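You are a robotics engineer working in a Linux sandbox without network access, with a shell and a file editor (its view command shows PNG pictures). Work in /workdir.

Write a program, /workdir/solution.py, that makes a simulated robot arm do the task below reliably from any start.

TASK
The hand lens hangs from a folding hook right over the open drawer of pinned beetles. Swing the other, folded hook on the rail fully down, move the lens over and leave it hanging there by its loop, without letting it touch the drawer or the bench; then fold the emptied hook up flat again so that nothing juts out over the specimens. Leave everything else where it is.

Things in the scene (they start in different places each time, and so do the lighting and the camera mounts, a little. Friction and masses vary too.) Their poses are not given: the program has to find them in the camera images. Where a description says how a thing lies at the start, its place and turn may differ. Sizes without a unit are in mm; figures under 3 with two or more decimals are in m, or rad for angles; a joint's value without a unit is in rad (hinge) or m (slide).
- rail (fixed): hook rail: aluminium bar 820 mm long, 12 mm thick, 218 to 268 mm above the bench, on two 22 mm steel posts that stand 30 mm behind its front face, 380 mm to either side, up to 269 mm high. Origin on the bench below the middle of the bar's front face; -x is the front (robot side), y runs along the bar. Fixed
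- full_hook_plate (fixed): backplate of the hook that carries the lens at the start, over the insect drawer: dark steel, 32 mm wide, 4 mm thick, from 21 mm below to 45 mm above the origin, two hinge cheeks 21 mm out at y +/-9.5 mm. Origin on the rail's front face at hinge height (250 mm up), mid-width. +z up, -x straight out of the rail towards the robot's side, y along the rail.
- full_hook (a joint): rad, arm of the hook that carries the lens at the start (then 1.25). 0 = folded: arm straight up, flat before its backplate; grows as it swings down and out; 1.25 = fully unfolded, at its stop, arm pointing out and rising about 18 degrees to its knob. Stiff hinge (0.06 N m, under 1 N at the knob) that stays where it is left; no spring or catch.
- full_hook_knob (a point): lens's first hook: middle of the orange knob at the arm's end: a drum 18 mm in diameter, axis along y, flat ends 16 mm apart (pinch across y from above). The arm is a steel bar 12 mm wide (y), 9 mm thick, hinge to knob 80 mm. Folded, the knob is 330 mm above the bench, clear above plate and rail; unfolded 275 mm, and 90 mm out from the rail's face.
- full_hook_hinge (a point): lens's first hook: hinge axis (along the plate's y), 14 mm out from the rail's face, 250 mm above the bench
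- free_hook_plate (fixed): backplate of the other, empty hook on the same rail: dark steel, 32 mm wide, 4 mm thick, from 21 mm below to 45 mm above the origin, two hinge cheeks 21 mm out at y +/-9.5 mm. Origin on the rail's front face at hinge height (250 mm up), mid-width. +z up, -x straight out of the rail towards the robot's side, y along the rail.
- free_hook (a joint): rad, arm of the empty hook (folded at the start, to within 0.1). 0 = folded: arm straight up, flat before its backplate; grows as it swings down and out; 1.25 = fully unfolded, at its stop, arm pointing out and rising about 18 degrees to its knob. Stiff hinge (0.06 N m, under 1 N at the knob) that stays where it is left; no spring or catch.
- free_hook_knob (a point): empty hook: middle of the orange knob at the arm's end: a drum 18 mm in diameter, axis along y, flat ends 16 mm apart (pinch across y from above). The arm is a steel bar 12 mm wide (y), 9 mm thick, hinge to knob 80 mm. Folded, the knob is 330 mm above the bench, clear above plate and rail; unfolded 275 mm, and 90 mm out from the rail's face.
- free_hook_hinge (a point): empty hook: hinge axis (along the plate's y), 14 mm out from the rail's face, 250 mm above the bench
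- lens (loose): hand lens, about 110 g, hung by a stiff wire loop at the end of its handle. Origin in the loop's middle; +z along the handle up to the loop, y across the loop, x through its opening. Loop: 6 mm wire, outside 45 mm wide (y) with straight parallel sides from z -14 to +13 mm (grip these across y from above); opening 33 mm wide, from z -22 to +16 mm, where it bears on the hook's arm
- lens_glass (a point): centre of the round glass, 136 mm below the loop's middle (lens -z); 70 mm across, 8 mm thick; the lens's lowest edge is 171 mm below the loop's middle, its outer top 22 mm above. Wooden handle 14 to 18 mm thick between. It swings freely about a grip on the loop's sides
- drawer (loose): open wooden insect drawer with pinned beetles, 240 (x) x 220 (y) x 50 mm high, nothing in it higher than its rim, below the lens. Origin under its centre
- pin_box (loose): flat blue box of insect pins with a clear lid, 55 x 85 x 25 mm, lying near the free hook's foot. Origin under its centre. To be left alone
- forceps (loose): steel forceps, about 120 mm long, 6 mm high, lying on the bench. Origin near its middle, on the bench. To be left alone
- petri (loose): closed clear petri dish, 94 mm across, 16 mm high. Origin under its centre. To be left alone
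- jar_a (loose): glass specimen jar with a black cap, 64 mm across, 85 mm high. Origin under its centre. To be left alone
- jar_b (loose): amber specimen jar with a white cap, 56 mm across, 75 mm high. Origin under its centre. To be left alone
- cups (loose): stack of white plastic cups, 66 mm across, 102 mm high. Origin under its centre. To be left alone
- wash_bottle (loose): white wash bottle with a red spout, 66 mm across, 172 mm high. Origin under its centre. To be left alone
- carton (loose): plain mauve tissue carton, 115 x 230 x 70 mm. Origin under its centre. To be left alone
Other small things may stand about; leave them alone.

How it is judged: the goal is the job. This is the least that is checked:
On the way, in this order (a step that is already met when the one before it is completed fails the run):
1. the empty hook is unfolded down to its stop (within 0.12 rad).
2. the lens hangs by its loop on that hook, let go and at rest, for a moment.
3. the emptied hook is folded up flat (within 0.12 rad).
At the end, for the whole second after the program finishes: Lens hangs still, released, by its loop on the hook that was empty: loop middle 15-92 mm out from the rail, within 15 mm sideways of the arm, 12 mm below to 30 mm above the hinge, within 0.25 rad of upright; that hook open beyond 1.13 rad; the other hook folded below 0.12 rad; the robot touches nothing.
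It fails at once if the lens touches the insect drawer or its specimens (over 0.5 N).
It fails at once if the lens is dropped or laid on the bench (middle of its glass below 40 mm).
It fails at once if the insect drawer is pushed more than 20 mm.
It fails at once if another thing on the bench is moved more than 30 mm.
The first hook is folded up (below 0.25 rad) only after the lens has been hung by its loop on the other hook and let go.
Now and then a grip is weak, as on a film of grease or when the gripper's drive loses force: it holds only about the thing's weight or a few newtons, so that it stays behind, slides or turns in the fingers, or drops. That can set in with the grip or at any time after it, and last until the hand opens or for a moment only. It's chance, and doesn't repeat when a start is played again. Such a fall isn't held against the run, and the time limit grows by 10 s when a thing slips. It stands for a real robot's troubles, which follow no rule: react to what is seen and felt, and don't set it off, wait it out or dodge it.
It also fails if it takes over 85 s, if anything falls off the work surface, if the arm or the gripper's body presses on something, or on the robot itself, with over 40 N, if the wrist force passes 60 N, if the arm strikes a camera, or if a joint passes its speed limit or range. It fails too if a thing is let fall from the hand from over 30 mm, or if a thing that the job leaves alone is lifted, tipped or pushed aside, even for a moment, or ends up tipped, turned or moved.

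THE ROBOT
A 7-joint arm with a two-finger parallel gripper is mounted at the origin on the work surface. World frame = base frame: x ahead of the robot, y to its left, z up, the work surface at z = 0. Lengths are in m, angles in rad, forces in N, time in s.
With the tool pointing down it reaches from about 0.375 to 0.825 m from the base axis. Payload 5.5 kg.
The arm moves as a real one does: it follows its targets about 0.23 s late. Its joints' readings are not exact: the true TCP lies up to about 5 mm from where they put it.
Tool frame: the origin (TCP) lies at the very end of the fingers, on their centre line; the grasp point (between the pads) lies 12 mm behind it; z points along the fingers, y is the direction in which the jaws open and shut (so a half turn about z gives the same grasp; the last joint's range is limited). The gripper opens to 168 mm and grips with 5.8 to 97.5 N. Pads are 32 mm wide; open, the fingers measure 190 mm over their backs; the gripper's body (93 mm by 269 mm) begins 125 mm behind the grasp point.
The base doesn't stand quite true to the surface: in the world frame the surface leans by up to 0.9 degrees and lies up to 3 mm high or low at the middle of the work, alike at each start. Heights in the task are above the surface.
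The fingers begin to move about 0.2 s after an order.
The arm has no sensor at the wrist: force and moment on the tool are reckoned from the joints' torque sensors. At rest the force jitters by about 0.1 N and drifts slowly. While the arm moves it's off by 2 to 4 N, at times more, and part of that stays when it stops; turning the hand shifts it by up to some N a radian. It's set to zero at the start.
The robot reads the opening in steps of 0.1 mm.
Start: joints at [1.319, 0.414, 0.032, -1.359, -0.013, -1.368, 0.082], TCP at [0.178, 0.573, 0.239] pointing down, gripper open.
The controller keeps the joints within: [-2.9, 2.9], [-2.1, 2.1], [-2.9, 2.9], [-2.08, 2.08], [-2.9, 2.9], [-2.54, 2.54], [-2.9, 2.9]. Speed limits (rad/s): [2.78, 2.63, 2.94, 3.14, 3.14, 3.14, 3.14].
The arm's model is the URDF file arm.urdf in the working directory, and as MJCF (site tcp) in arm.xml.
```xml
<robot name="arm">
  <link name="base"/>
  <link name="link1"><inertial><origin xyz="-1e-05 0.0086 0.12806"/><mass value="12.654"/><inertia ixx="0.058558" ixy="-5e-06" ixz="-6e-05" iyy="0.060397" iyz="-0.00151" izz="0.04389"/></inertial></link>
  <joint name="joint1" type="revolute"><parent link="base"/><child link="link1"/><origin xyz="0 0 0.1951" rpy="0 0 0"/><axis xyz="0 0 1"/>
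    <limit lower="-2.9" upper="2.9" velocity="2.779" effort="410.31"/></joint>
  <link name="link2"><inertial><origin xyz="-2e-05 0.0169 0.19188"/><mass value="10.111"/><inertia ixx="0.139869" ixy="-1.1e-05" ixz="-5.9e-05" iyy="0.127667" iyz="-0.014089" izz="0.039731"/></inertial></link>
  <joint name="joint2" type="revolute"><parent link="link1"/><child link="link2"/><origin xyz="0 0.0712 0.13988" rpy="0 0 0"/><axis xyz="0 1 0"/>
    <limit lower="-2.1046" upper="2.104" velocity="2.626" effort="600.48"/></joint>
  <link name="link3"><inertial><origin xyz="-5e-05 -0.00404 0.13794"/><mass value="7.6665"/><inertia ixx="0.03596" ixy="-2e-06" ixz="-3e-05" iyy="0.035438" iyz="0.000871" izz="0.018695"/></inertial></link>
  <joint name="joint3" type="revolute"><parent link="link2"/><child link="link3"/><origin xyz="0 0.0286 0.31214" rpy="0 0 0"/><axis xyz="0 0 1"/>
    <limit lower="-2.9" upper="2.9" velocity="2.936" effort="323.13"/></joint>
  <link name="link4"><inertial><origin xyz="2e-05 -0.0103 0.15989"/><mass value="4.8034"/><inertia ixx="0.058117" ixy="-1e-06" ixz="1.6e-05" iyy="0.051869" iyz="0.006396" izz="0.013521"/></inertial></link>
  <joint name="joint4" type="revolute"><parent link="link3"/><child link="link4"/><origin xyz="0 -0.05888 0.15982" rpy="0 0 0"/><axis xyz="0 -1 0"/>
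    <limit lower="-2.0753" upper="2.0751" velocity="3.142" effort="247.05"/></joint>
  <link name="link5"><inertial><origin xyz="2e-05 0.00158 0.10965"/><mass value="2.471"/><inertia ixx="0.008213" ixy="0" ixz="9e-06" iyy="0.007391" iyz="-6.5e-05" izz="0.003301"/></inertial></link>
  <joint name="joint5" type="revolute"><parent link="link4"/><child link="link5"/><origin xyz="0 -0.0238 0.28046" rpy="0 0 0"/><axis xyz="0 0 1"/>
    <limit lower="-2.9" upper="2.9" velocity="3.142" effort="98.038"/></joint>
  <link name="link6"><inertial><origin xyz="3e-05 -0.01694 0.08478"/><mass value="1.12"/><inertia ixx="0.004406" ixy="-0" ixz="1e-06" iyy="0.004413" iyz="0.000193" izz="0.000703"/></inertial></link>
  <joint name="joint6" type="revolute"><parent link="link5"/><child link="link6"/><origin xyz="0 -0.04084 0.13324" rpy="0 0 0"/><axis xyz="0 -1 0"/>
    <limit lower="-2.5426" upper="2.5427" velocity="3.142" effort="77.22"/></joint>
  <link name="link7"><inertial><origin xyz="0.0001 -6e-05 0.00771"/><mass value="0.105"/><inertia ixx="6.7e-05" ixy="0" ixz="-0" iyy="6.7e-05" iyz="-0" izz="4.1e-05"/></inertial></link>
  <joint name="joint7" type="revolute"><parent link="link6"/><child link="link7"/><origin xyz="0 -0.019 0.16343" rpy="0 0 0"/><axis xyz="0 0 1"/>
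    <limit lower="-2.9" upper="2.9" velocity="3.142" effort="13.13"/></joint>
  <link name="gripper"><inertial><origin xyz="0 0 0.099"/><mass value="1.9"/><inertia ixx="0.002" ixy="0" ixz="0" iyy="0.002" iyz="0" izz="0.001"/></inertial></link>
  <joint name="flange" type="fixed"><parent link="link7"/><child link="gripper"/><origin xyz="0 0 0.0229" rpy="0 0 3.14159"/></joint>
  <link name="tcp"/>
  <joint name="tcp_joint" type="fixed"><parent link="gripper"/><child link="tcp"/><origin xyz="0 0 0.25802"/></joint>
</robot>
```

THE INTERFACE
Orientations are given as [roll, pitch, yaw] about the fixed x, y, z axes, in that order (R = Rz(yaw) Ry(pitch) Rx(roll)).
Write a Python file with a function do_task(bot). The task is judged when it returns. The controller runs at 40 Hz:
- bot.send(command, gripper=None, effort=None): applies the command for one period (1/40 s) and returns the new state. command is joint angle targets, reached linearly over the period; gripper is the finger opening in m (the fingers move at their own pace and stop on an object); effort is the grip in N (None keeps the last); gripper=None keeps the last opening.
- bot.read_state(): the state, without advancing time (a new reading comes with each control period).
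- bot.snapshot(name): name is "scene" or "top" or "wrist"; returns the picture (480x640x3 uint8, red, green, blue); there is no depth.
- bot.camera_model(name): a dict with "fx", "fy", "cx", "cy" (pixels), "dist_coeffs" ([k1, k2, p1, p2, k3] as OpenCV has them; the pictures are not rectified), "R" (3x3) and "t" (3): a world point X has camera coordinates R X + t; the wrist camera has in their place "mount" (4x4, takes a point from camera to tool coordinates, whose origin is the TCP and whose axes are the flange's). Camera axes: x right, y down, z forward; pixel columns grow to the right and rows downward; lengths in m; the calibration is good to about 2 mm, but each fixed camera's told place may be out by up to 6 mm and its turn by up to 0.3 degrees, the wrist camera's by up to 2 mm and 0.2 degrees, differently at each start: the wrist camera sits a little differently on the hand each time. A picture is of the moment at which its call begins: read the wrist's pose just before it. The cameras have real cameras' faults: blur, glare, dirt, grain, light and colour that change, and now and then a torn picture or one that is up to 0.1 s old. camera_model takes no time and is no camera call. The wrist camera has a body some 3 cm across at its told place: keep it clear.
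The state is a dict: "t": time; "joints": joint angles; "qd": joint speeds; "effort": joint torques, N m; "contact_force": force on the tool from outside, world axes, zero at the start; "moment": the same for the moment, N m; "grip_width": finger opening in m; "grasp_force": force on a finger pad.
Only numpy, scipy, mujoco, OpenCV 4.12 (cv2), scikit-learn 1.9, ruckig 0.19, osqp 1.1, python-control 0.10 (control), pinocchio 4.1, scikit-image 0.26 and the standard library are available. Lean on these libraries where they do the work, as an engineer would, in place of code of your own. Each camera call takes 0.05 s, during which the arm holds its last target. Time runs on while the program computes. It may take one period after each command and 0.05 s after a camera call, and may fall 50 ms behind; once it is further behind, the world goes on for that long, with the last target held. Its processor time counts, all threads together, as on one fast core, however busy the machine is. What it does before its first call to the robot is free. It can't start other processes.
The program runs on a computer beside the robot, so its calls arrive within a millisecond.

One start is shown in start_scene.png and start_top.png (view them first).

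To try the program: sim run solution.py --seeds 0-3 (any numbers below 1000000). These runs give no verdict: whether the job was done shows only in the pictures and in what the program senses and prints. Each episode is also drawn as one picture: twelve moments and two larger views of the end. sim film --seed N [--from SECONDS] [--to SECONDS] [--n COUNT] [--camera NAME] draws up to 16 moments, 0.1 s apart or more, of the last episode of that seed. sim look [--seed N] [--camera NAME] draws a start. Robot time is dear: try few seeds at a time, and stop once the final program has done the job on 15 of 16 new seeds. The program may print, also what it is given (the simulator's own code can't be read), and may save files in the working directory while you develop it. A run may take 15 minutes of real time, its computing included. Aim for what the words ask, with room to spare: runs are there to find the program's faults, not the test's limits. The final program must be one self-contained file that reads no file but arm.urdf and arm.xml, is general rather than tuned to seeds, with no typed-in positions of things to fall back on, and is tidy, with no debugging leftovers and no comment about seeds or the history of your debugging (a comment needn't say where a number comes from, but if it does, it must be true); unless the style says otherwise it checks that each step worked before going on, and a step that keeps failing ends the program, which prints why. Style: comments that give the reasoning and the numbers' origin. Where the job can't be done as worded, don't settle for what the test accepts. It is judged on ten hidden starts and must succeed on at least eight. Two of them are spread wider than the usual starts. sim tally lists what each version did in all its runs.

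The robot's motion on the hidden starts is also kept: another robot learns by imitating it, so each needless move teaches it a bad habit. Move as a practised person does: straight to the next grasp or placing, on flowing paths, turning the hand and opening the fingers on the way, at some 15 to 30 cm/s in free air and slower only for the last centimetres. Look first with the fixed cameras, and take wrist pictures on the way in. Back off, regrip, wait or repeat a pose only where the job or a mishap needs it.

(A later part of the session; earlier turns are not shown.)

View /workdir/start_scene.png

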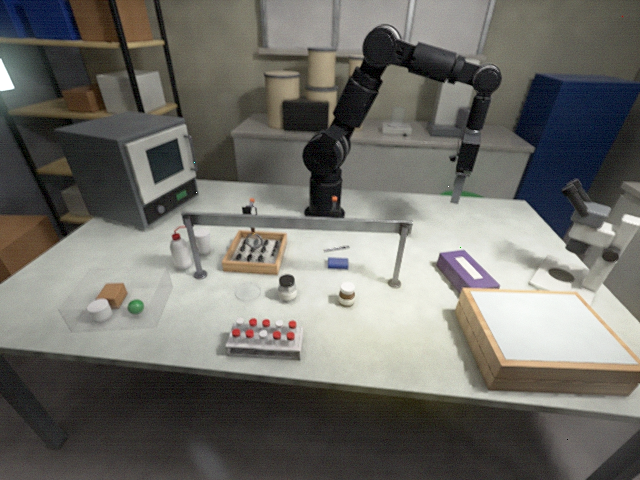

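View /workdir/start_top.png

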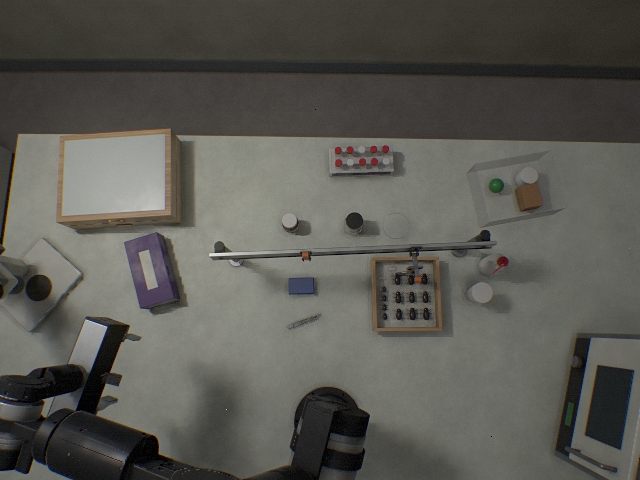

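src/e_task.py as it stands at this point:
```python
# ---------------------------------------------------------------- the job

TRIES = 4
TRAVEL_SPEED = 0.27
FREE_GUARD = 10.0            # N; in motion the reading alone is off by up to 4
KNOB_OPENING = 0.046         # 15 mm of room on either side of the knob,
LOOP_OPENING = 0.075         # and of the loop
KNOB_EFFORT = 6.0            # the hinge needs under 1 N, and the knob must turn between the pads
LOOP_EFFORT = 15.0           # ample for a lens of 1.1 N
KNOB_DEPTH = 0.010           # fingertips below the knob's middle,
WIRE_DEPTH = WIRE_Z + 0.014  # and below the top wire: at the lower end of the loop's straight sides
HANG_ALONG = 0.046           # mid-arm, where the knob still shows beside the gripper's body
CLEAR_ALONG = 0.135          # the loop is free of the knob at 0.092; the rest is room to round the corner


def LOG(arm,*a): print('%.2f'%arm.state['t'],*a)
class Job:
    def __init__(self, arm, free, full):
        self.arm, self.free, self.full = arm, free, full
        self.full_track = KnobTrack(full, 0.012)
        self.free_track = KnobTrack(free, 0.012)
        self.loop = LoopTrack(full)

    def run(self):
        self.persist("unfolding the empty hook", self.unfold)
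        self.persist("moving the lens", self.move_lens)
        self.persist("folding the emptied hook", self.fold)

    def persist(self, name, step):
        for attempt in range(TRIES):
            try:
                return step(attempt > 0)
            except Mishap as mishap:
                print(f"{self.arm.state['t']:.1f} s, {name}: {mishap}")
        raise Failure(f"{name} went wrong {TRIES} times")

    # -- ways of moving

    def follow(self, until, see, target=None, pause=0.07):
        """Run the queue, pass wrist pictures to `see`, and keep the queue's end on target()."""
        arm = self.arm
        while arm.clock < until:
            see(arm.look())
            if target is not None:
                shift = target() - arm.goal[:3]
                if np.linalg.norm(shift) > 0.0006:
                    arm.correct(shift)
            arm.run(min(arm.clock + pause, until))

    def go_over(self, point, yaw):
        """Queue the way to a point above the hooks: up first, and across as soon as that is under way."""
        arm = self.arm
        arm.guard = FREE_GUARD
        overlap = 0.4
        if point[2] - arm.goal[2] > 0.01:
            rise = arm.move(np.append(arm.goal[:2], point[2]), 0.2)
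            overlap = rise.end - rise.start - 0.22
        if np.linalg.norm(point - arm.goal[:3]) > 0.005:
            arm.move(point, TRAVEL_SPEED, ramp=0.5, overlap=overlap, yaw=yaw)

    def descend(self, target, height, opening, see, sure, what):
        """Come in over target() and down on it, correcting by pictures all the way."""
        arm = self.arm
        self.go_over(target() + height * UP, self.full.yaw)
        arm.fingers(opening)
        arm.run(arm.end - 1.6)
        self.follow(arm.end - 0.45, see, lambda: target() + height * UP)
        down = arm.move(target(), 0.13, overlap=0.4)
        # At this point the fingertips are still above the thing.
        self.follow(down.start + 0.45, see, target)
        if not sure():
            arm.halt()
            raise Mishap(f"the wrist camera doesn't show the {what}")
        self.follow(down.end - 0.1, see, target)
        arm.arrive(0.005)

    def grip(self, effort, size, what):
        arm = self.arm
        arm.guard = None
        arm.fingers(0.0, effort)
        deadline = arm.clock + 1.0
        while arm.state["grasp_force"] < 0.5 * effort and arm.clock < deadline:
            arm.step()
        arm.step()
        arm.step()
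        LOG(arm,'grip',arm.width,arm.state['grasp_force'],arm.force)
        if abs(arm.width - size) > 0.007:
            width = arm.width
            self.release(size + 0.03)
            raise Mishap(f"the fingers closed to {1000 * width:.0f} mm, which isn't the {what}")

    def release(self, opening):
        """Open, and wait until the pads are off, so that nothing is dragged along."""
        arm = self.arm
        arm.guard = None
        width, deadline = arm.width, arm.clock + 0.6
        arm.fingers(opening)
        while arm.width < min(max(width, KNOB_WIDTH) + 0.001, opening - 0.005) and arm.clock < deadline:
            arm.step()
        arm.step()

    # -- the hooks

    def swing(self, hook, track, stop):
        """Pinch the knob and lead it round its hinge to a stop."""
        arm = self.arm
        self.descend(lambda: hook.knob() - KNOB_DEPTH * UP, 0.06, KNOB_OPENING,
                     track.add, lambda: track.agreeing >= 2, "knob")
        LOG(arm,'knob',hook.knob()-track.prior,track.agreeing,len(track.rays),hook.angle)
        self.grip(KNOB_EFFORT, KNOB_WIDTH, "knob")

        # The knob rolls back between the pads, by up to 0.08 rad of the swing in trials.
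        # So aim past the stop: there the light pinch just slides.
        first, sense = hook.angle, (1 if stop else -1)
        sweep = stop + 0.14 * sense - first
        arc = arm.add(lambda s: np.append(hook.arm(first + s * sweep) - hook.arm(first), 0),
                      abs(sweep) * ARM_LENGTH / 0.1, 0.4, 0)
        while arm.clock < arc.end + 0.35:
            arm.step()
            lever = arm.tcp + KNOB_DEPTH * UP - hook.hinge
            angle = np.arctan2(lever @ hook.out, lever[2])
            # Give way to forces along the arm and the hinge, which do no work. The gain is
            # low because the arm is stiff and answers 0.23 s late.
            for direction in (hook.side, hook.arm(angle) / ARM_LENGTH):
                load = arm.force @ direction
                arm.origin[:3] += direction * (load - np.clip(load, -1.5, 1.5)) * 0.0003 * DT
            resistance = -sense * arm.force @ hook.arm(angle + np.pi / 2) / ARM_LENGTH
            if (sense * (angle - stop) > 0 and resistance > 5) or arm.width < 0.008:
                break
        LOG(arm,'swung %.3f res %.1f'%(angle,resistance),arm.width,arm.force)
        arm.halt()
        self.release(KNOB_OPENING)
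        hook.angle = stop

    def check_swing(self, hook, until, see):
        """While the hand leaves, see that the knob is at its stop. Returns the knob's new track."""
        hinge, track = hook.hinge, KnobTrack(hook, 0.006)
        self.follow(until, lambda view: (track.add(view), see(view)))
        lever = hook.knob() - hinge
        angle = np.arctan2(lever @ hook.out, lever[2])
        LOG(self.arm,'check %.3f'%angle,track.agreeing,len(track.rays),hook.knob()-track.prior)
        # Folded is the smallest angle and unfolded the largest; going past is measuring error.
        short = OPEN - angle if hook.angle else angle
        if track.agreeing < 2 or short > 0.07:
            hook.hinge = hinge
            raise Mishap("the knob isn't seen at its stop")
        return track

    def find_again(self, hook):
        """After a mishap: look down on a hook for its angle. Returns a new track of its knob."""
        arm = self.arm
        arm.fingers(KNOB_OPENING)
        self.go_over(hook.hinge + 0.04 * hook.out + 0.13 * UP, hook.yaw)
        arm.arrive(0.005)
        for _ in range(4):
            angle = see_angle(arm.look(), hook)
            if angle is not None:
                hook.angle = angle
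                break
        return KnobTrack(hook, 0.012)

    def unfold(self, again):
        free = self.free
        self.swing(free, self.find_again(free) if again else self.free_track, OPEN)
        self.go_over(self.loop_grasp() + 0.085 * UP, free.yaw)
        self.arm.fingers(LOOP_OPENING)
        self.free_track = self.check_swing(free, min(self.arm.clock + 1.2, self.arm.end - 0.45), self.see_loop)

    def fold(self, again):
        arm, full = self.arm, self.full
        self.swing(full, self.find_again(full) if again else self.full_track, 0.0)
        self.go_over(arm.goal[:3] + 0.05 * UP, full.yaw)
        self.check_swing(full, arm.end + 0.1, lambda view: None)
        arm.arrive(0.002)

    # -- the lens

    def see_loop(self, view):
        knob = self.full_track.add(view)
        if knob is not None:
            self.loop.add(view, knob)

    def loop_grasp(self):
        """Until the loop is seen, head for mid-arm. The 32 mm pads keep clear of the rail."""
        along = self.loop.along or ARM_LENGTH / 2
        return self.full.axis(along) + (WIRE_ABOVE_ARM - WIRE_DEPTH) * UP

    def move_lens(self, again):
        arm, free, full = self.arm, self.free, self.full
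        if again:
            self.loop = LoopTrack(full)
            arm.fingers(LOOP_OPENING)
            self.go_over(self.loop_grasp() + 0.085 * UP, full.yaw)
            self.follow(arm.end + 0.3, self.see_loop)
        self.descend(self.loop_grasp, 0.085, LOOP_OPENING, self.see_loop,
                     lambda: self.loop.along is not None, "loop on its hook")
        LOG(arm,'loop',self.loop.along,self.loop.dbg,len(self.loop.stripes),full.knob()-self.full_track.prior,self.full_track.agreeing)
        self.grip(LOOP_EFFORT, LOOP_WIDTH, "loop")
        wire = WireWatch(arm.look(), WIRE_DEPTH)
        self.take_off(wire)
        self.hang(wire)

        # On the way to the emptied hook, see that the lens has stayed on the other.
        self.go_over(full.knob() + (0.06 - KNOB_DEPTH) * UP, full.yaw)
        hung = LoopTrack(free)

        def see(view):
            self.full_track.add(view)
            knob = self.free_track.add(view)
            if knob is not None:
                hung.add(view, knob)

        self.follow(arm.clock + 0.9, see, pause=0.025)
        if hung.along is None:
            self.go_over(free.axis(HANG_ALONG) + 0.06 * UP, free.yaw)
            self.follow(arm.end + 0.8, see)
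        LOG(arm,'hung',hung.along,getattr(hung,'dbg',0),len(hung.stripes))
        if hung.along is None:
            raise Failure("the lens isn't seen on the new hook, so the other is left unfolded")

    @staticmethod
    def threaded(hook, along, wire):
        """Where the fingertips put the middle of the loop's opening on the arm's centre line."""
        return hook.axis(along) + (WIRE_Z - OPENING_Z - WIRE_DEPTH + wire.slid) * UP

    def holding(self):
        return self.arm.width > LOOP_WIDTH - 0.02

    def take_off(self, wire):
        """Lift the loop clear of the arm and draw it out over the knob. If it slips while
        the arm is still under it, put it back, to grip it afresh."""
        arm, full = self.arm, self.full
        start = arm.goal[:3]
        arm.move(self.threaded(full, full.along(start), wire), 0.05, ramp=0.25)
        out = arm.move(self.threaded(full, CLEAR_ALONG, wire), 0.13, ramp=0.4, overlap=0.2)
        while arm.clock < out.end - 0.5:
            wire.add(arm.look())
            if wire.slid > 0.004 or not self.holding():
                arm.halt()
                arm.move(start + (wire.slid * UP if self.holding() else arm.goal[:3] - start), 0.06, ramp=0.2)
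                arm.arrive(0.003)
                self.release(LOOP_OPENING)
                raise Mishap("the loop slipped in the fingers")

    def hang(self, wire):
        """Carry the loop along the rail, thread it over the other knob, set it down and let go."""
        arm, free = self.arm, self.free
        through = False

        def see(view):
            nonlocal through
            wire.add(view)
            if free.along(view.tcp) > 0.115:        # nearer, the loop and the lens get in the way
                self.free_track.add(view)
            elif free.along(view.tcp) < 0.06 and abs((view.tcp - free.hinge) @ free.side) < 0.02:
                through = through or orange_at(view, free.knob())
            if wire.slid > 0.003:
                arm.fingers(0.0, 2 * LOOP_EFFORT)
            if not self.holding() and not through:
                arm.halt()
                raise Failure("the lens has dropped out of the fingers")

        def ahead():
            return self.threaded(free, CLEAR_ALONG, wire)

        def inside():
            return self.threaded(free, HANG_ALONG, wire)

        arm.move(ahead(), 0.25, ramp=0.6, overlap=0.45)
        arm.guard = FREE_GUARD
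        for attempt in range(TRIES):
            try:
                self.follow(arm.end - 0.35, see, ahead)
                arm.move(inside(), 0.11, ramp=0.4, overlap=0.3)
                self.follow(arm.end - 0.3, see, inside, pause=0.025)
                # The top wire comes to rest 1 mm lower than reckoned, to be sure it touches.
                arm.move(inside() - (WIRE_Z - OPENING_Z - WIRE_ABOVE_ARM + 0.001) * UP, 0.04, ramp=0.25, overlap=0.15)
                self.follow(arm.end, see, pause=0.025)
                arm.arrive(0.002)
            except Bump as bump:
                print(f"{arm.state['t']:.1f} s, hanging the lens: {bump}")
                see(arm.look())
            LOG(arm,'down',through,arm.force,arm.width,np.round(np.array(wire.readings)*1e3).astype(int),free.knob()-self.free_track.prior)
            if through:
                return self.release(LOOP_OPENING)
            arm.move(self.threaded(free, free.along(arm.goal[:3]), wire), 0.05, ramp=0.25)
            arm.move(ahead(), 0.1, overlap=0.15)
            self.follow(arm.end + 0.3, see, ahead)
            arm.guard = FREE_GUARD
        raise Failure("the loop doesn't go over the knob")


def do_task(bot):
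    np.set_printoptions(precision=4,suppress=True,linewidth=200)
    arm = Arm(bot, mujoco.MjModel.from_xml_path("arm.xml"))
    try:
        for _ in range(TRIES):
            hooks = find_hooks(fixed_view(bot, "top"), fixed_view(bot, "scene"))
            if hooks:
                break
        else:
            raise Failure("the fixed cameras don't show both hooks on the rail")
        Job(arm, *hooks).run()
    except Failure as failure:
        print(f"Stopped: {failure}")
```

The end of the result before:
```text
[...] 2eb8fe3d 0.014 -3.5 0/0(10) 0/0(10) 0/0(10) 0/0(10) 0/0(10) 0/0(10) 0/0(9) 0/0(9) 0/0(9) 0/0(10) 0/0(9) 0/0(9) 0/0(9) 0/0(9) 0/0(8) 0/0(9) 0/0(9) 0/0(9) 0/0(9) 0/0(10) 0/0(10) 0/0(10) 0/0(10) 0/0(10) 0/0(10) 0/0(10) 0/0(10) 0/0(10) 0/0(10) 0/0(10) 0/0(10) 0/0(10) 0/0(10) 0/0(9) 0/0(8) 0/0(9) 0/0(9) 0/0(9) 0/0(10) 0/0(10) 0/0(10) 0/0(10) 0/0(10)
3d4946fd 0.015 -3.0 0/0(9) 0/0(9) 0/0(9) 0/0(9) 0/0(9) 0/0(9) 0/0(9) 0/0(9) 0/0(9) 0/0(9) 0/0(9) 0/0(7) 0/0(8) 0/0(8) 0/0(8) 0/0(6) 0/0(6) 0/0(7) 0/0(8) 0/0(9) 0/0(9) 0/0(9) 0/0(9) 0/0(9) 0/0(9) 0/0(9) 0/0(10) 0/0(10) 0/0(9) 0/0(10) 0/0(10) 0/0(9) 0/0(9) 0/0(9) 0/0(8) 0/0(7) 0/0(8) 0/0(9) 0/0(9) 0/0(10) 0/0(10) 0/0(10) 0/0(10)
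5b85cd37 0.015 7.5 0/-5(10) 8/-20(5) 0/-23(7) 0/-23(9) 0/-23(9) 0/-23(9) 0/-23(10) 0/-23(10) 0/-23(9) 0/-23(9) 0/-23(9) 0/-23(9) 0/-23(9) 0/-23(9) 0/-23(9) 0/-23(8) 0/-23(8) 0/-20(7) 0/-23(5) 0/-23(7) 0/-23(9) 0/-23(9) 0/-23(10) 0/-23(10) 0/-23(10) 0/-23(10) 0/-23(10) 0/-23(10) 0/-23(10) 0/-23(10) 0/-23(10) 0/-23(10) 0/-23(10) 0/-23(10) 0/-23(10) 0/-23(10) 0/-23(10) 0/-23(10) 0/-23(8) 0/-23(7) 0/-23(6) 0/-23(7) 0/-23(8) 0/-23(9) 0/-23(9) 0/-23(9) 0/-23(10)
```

```bash
cd /workdir; python - <<'E'
p='/workdir/src/e_task.py';s=open(p).read()
def R(a,b):
    global s
    assert a in s,a
    s=s.replace(a,b)
R("LOOP_EFFORT = 15.0 ","LOOP_EFFORT = 12.0 ")
R("0.0003 * DT","0.00015 * DT")
R('''            if (sense * (angle - stop) > 0 and resistance > 5) or arm.width < 0.008:''','''            past = sense * (angle - stop)
            if (past > 0 and resistance > 5) or past > 0.11 or arm.width < KNOB_WIDTH / 2:''')
R('''    def descend(self, target, height, opening, see, sure, what):
        """Come in over target() and down on it, correcting by pictures all the way."""
        arm = self.arm
        self.go_over(target() + height * UP, self.full.yaw)
''','''    def turn_to(self, yaw):
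        """Turn the hand under way, unless it is within the pictures' scatter of this yaw."""
        if abs(yaw - self.arm.goal[3]) > 0.09:
            self.arm.correct(np.zeros(3), yaw - self.arm.goal[3], ramp=0.25)

    def descend(self, target, height, opening, see, sure, what, twist=lambda: 0.0):
        """Come in over target() and down on it, correcting by pictures all the way."""
        arm = self.arm
        self.go_over(target() + height * UP)
''')
R('''        self.follow(down.end - 0.1, see, target)''','''        self.turn_to(self.yaw + twist())
        self.follow(down.end - 0.1, see, target)''')
R("def go_over(self, point, yaw):","def go_over(self, point):")
R("overlap=overlap, yaw=yaw)","overlap=overlap, yaw=self.yaw)")
import re
s=re.sub(r"(go_over\(.*), (free|full|hook)\.yaw\)",r"\1)",s)
R("self.arm, self.free, self.full = arm, free, full","self.arm, self.free, self.full, self.yaw = arm, free, full, full.yaw")
R('''"loop on its hook")''','''"loop on its hook", lambda: self.loop.twist)''')
a=s.index("        arm.move(self.threaded(full, full.along(start)");b=s.index("    def hang(")
s=s[:a]+'''        twist = wire.twist
        arm.move(self.threaded(full, full.along(start), wire), 0.05, ramp=0.25, yaw=self.yaw)
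        out = arm.move(self.threaded(full, CLEAR_ALONG, wire), 0.13, ramp=0.4, overlap=0.2)
        while arm.clock < out.end - 0.5:
            wire.add(arm.look())
            weak = arm.state["grasp_force"] < LOOP_EFFORT / 2
            if weak or wire.slid > 0.004 or abs(wire.twist - twist) > 0.15:
                arm.halt()
                if self.holding():
                    arm.move(start + wire.slid * UP, 0.06, ramp=0.2)
                    arm.arrive(0.003)
                self.release(LOOP_OPENING)
                raise Mishap("the grip on the loop gave way")

'''+s[b:]
R('''            if free.along(view.tcp) > 0.115:        # nearer, the loop and the lens get in the way
                self.free_track.add(view)
            elif free.along(view.tcp) < 0.06 and abs((view.tcp - free.hinge) @ free.side) < 0.02:
                through = through or orange_at(view, free.knob())
            if wire.slid > 0.003:
                arm.fingers(0.0, 2 * LOOP_EFFORT)
            if not self.holding() and not through:
                arm.halt()
                raise Failure("the lens has dropped out of the fingers")
''','''            along, beside = free.along(view.tcp), abs((view.tcp - free.hinge) @ free.side)
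            if along > 0.115:                       # nearer, the loop and the lens get in the way
                self.free_track.add(view)
                self.turn_to(self.yaw - wire.twist)
            elif along < 0.06 and beside < 0.02:
                through = through or (wire.seen and orange_at(view, free.knob()))
            if wire.slid > 0.003 or arm.state["grasp_force"] < LOOP_EFFORT / 2:
                arm.fingers(0.0, 3 * LOOP_EFFORT)
            if not self.holding():
                if along > ARM_LENGTH or beside > 0.02:
                    arm.halt()
                    raise Failure("the lens has dropped out of the fingers")
                through = True                      # it can only have dropped onto the arm
''')
R("comes to rest 1 mm lower","is set down 2.5 mm lower");R("WIRE_ABOVE_ARM + 0.001)","WIRE_ABOVE_ARM + 0.0025)")
R("np.round(np.array(wire.readings)*1e3).astype(int)","np.unique(np.round(np.array(wire.slides)*1e3)),wire.slid,wire.twist")
open(p,'w').write(s)
E
cat src/[a-z]_*.py src/logwrap.py > dev.py; sim run dev.py --seeds 10-17 | grep -v drawn
```

```text
seed 10: ran (20.32 s, 0.25 s of it while the program computed)
  peaks (forces smoothed over 0.04 s; joint_speed as a share of its limit): {'wrist_N': 13.17, 'joint_speed': 0.19}
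  printed:
    3.80 knob [-0.0003 -0.0016  0.0002] 9 9 0.06918537497470377
    4.22 grip 0.01605 5.997385382652283 [ 0.308  -0.2661  3.4219]
    5.75 swung 1.361 res 8.7 0.015943 [0.7213 5.095  8.863 ]
    7.20 check 1.239 7 7 [0.0007 0.     0.0007]
    8.38 loop 0.04050000000000003 (np.float32(0.21200962), np.float32(0.005514224)) 7 [-0.0025 -0.0005  0.0004] 9
    8.82 grip 0.044405 11.954377107467735 [-0.013  -0.2612  3.2211]
    13.07 down True [ 0.3234  0.1469 -0.0256] 0.044405 [0.] 0.0 -0.07500000000000007 [0.0006 0.     0.0006]
    14.22 hung 0.04400000000000003 (np.float32(0.2980755), np.float32(0.010167045)) 8
    15.53 knob [-0.0022 -0.0005  0.0008] 19 19 1.25
    15.95 grip 0.018083 6.599723249673843 [ -1.6747 -15.075    1.9617]
    17.60 swung -0.116 res 2.3 0.01605 [-1.5919  1.1722  4.5471]
    18.62 check 0.004 6 6 [-0.0003  0.0002 -0.0004]
    data/r_76af64ec.pkl
seed 11: ran (22.5 s, 0.23 s of it while the program computed)
  peaks (forces smoothed over 0.04 s; joint_speed as a share of its limit): {'wrist_N': 14.66, 'joint_speed': 0.29}
  printed:
    4.67 knob [-0.0003 -0.0016  0.0051] 9 9 0.0
    5.10 grip 0.017227 5.796917080879211 [ 2.129  12.2027  7.9462]
    6.70 swung 1.364 res 6.0 0.01605 [-0.688   5.3612  6.4769]
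    8.15 check 1.234 7 7 [0.001  0.0006 0.0011]
    9.78 loop 0.03900000000000003 (np.float32(0.25743133), np.float32(0.006653952)) 7 [ 0.0024 -0.002  -0.0004] 8
    10.22 grip 0.044511999999999996 11.996754395077005 [-0.327   0.6919  3.2493]
    14.90 down True [0.3545 0.1811 1.5003] 0.044511999999999996 [0.] 0.0 0.025000000000000022 [0.0012 0.0004 0.0025]
    16.05 hung 0.04500000000000003 (np.float32(0.34906906), np.float32(0.008917836)) 8
    17.73 knob [ 0.0034 -0.0024 -0.    ] 15 16 1.25
    18.18 grip 0.01605 6.00102424621582 [ 0.8233 -0.2386  3.5076]
    19.88 swung -0.098 res 6.9 0.01605 [-7.627  -4.6553  2.6799]
    20.90 check -0.015 6 6 [ 0.0012 -0.0002  0.0005]
    data/r_da82e248.pkl
seed 12: ran (28.66 s, 0.38 s of it while the program computed)
  peaks (forces smoothed over 0.04 s; joint_speed as a share of its limit): {'wrist_N': 16.81, 'joint_speed': 0.2}
  printed:
    3.27 knob [ 0.0002 -0.0063  0.0006] 9 9 0.03878113722058117
    3.73 grip 0.01605 6.004035025835037 [-0.9029  0.7886  5.0833]
    5.33 swung 1.367 res 1.3 0.015943 [0.6739 8.192  1.4277]
    6.78 check 1.245 7 7 [-0.0008  0.0003  0.0007]
    8.65 loop 0.04200000000000003 (np.float32(0.097772345), np.float32(0.010378272)) 12 [-0.0028 -0.0052  0.0019] 12
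    9.10 grip 0.044511999999999996 11.958681857795455 [0.1525 1.787  1.8481]
    10.1 s, moving the lens: the grip on the loop gave way
    12.32 loop 0.04150000000000003 (np.float32(0.09203889), np.float32(0.009123096)) 12 [-0.0022 -0.005   0.0026] 24
    12.78 grip 0.044511999999999996 11.955366792390123 [-0.0108  1.7157  2.9951]
    14.2 s, moving the lens: the grip on the loop gave way
    16.45 loop 0.04150000000000003 (np.float32(0.12175999), np.float32(0.010276625)) 11 [-0.002  -0.005   0.0031] 35
    16.90 grip 0.044833 11.843468360602856 [0.5854 1.9409 2.8939]
    21.23 down True [ 0.0633 -0.2626 -0.193 ] 0.044833 [-1.  0.  1.] 0.0 -0.025000000000000022 [-0.0006  0.0002  0.001 ]
    22.40 hung 0.04300000000000003 (np.float32(0.10706414), np.float32(0.00717679)) 9
    23.75 knob [-0.002  -0.0051  0.0033] 44 45 1.25
    24.18 grip 0.016157 5.985874235630035 [  2.0658 -12.1928   1.8014]
    25.82 swung -0.116 res 2.9 0.01605 [-2.9862 -4.1842  4.7062]
    26.85 check -0.001 6 6 [0.0002 0.0006 0.0002]
    data/r_1695b16f.pkl
seed 13: ran (21.06 s, 0.33 s of it while the program computed)
  peaks (forces smoothed over 0.04 s; joint_speed as a share of its limit): {'wrist_N': 14.95, 'joint_speed': 0.2}
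  printed:
    3.62 knob [-0.0041 -0.008   0.0014] 9 9 0.07963143747986308
    4.05 grip 0.016585 5.291872322559357 [0.291  9.1942 6.0706]
    5.60 swung 1.366 res 1.1 0.017334 [ 0.7885 12.1744  1.1534]
    7.05 check 1.249 6 7 [-0.0007  0.0005  0.0004]
    8.53 loop 0.04050000000000003 (np.float32(0.09758051), np.float32(0.013409438)) 7 [-0.0095 -0.0038  0.0034] 7
    8.97 grip 0.044511999999999996 11.999991238117218 [1.1045 0.2134 1.5211]
    13.53 down True [ 0.2549 -0.172   0.6274] 0.044511999999999996 [0.] 0.0 0.025000000000000022 [-0.0006  0.0004  0.0007]
    14.68 hung 0.04200000000000003 (np.float32(0.119268045), np.float32(0.010849708)) 8
    16.23 knob [-0.0082 -0.0038  0.0044] 14 15 1.25
    16.68 grip 0.01605 6.002351716160774 [-0.5251  1.242   4.8346]
    18.32 swung -0.113 res 2.9 0.015943 [-1.9018  4.5517  5.4352]
    19.35 check 0.038 6 6 [-0.0031  0.      0.0013]
    data/r_d3ff1a3d.pkl
seed 14: ran (22.12 s, 0.33 s of it while the program computed)
  peaks (forces smoothed over 0.04 s; joint_speed as a share of its limit): {'wrist_N': 14.52, 'joint_speed': 0.24}
  printed:
    4.69 knob [-0.0017 -0.0077  0.0024] 8 9 0.039153220928462316
    5.14 grip 0.01605 5.999630140140653 [-1.5716 10.7278  7.8217]
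    6.67 swung 1.357 res 7.8 0.01605 [-0.3579  5.4258  7.8526]
    8.12 check 1.233 7 7 [-0.0011  0.0007  0.0018]
    9.69 loop 0.04150000000000003 (np.float32(0.13002616), np.float32(0.0032753812)) 7 [ 0.0005 -0.0079  0.0001] 8
    10.14 grip 0.044511999999999996 11.999987661838531 [-0.2426  0.2905  1.7517]
    14.69 down True [ 0.6168 -0.2065 -0.1928] 0.044511999999999996 [0.] 0.0 0.025000000000000022 [-0.0009  0.0005  0.0025]
    15.84 hung 0.04500000000000003 (np.float32(0.1764557), np.float32(0.0028312379)) 8
    17.42 knob [ 0.0007 -0.008   0.0001] 16 16 1.25
    17.87 grip 0.016157 5.981568619608879 [ 2.9427 -8.8342  4.6794]
    19.54 swung -0.107 res 5.9 0.017548 [ -3.657  -12.6901   3.9646]
    20.57 check -0.015 6 6 [ 0.0012  0.     -0.0007]
    data/r_f8cbc2d3.pkl
seed 15: ran (20.69 s, 0.29 s of it while the program computed)
  peaks (forces smoothed over 0.04 s; joint_speed as a share of its limit): {'wrist_N': 15.51, 'joint_speed': 0.22}
  printed:
    4.03 knob [ 0.0004 -0.0036  0.0021] 8 8 0.0017691139371418655
    4.45 grip 0.01605 6.971821635961533 [ -3.9184 -13.2946   0.1479]
    6.05 swung 1.359 res 8.8 0.015943 [1.069  3.6873 8.8962]
    7.50 check 1.238 6 6 [-0.0017  0.0005  0.0017]
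    8.72 loop 0.04050000000000003 (np.float32(0.11957582), np.float32(0.0033388226)) 8 [ 0.0007 -0.0033 -0.0001] 7
    9.18 grip 0.044511999999999996 11.973710503225448 [ 0.1641 -0.6989  2.8842]
    13.43 down True [ 0.252  -0.1456 -0.369 ] 0.044511999999999996 [0.] 0.0 -0.050000000000000044 [-0.0013  0.0002  0.0032]
    14.57 hung 0.04500000000000003 (np.float32(0.14388789), np.float32(0.001825824)) 7
    15.88 knob [ 0.0011 -0.0036  0.0002] 14 15 1.25
    16.30 grip 0.018511 6.314536929130554 [ -7.3538 -12.5085   9.4976]
    17.98 swung -0.093 res 6.1 0.017227 [-7.718  -9.8156  2.4293]
    19.02 check -0.020 6 6 [ 0.0016 -0.0001  0.0006]
    data/r_bc464950.pkl
seed 16: ran (21.12 s, 0.25 s of it while the program computed)
  peaks (forces smoothed over 0.04 s; joint_speed as a share of its limit): {'wrist_N': 13.3, 'joint_speed': 0.25}
  printed:
    3.85 knob [0.0004 0.0027 0.0034] 7 8 0.09348151303944058
    4.30 grip 0.01605 5.999269634485245 [-1.1445  0.8154  3.069 ]
    5.85 swung 1.368 res 1.2 0.015943 [0.0521 7.8575 1.2811]
    7.30 check 1.252 7 7 [-0.0005  0.0003  0.0001]
    9.18 loop 0.04050000000000003 (np.float32(0.086587675), np.float32(0.01129246)) 11 [-0.0036  0.0049  0.0037] 13
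    9.62 grip 0.044511999999999996 11.98127526033204 [0.9491 1.532  1.8879]
    13.93 down True [ 0.4992 -0.2048  0.2564] 0.044511999999999996 [0. 1.] 0.0 -0.025000000000000022 [-0.0005  0.0002  0.0003]
    15.07 hung 0.04400000000000003 (np.float32(0.09269128), np.float32(0.012778617)) 8
    16.40 knob [-0.0031  0.0047  0.0047] 21 22 1.25
    16.85 grip 0.01605 5.998375117778778 [-0.2609 -1.2284  3.6671]
    18.52 swung -0.114 res 1.9 0.01605 [-2.1405 -5.3372  0.9915]
    19.55 check -0.025 6 6 [ 0.002   0.0003 -0.0005]
    data/r_f2d14e1c.pkl
seed 17: ran (22.82 s, 0.12 s of it while the program computed)
  peaks (forces smoothed over 0.04 s; joint_speed as a share of its limit): {'wrist_N': 13.11, 'joint_speed': 0.27}
  printed:
    5.05 knob [ 0.0044 -0.0092  0.0041] 8 8 0.07798884824327858
    5.50 grip 0.01605 6.000704616308212 [-0.5845  0.4     1.7386]
    7.00 swung 1.333 res 6.4 0.01605 [-0.6312  1.9068  6.7702]
    8.45 check 1.229 7 7 [0.0001 0.0007 0.0017]
    10.10 loop 0.04050000000000003 (np.float32(0.23018412), np.float32(0.010416162)) 8 [ 0.0058 -0.0081  0.0032] 8
    10.55 grip 0.044619 11.92101202905178 [-0.0589  0.1465  2.3952]
    15.25 down True [ 0.6341  0.7983 -0.2008] 0.044619 [0.] 0.0 0.0 [0.0004 0.0004 0.0033]
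    16.40 hung 0.04500000000000003 (np.float32(0.21309507), np.float32(0.009308229)) 8
    18.10 knob [ 0.0066 -0.0085  0.0033] 16 17 1.25
    18.55 grip 0.016157 6.0933999717235565 [  0.9927 -11.4745   3.2785]
    20.23 swung -0.114 res 2.7 0.01712 [ -3.2716 -12.7615   0.5205]
    21.25 check -0.008 6 6 [ 0.0007  0.0002 -0.0001]
    data/r_c27b975d.pkl
8 run
```

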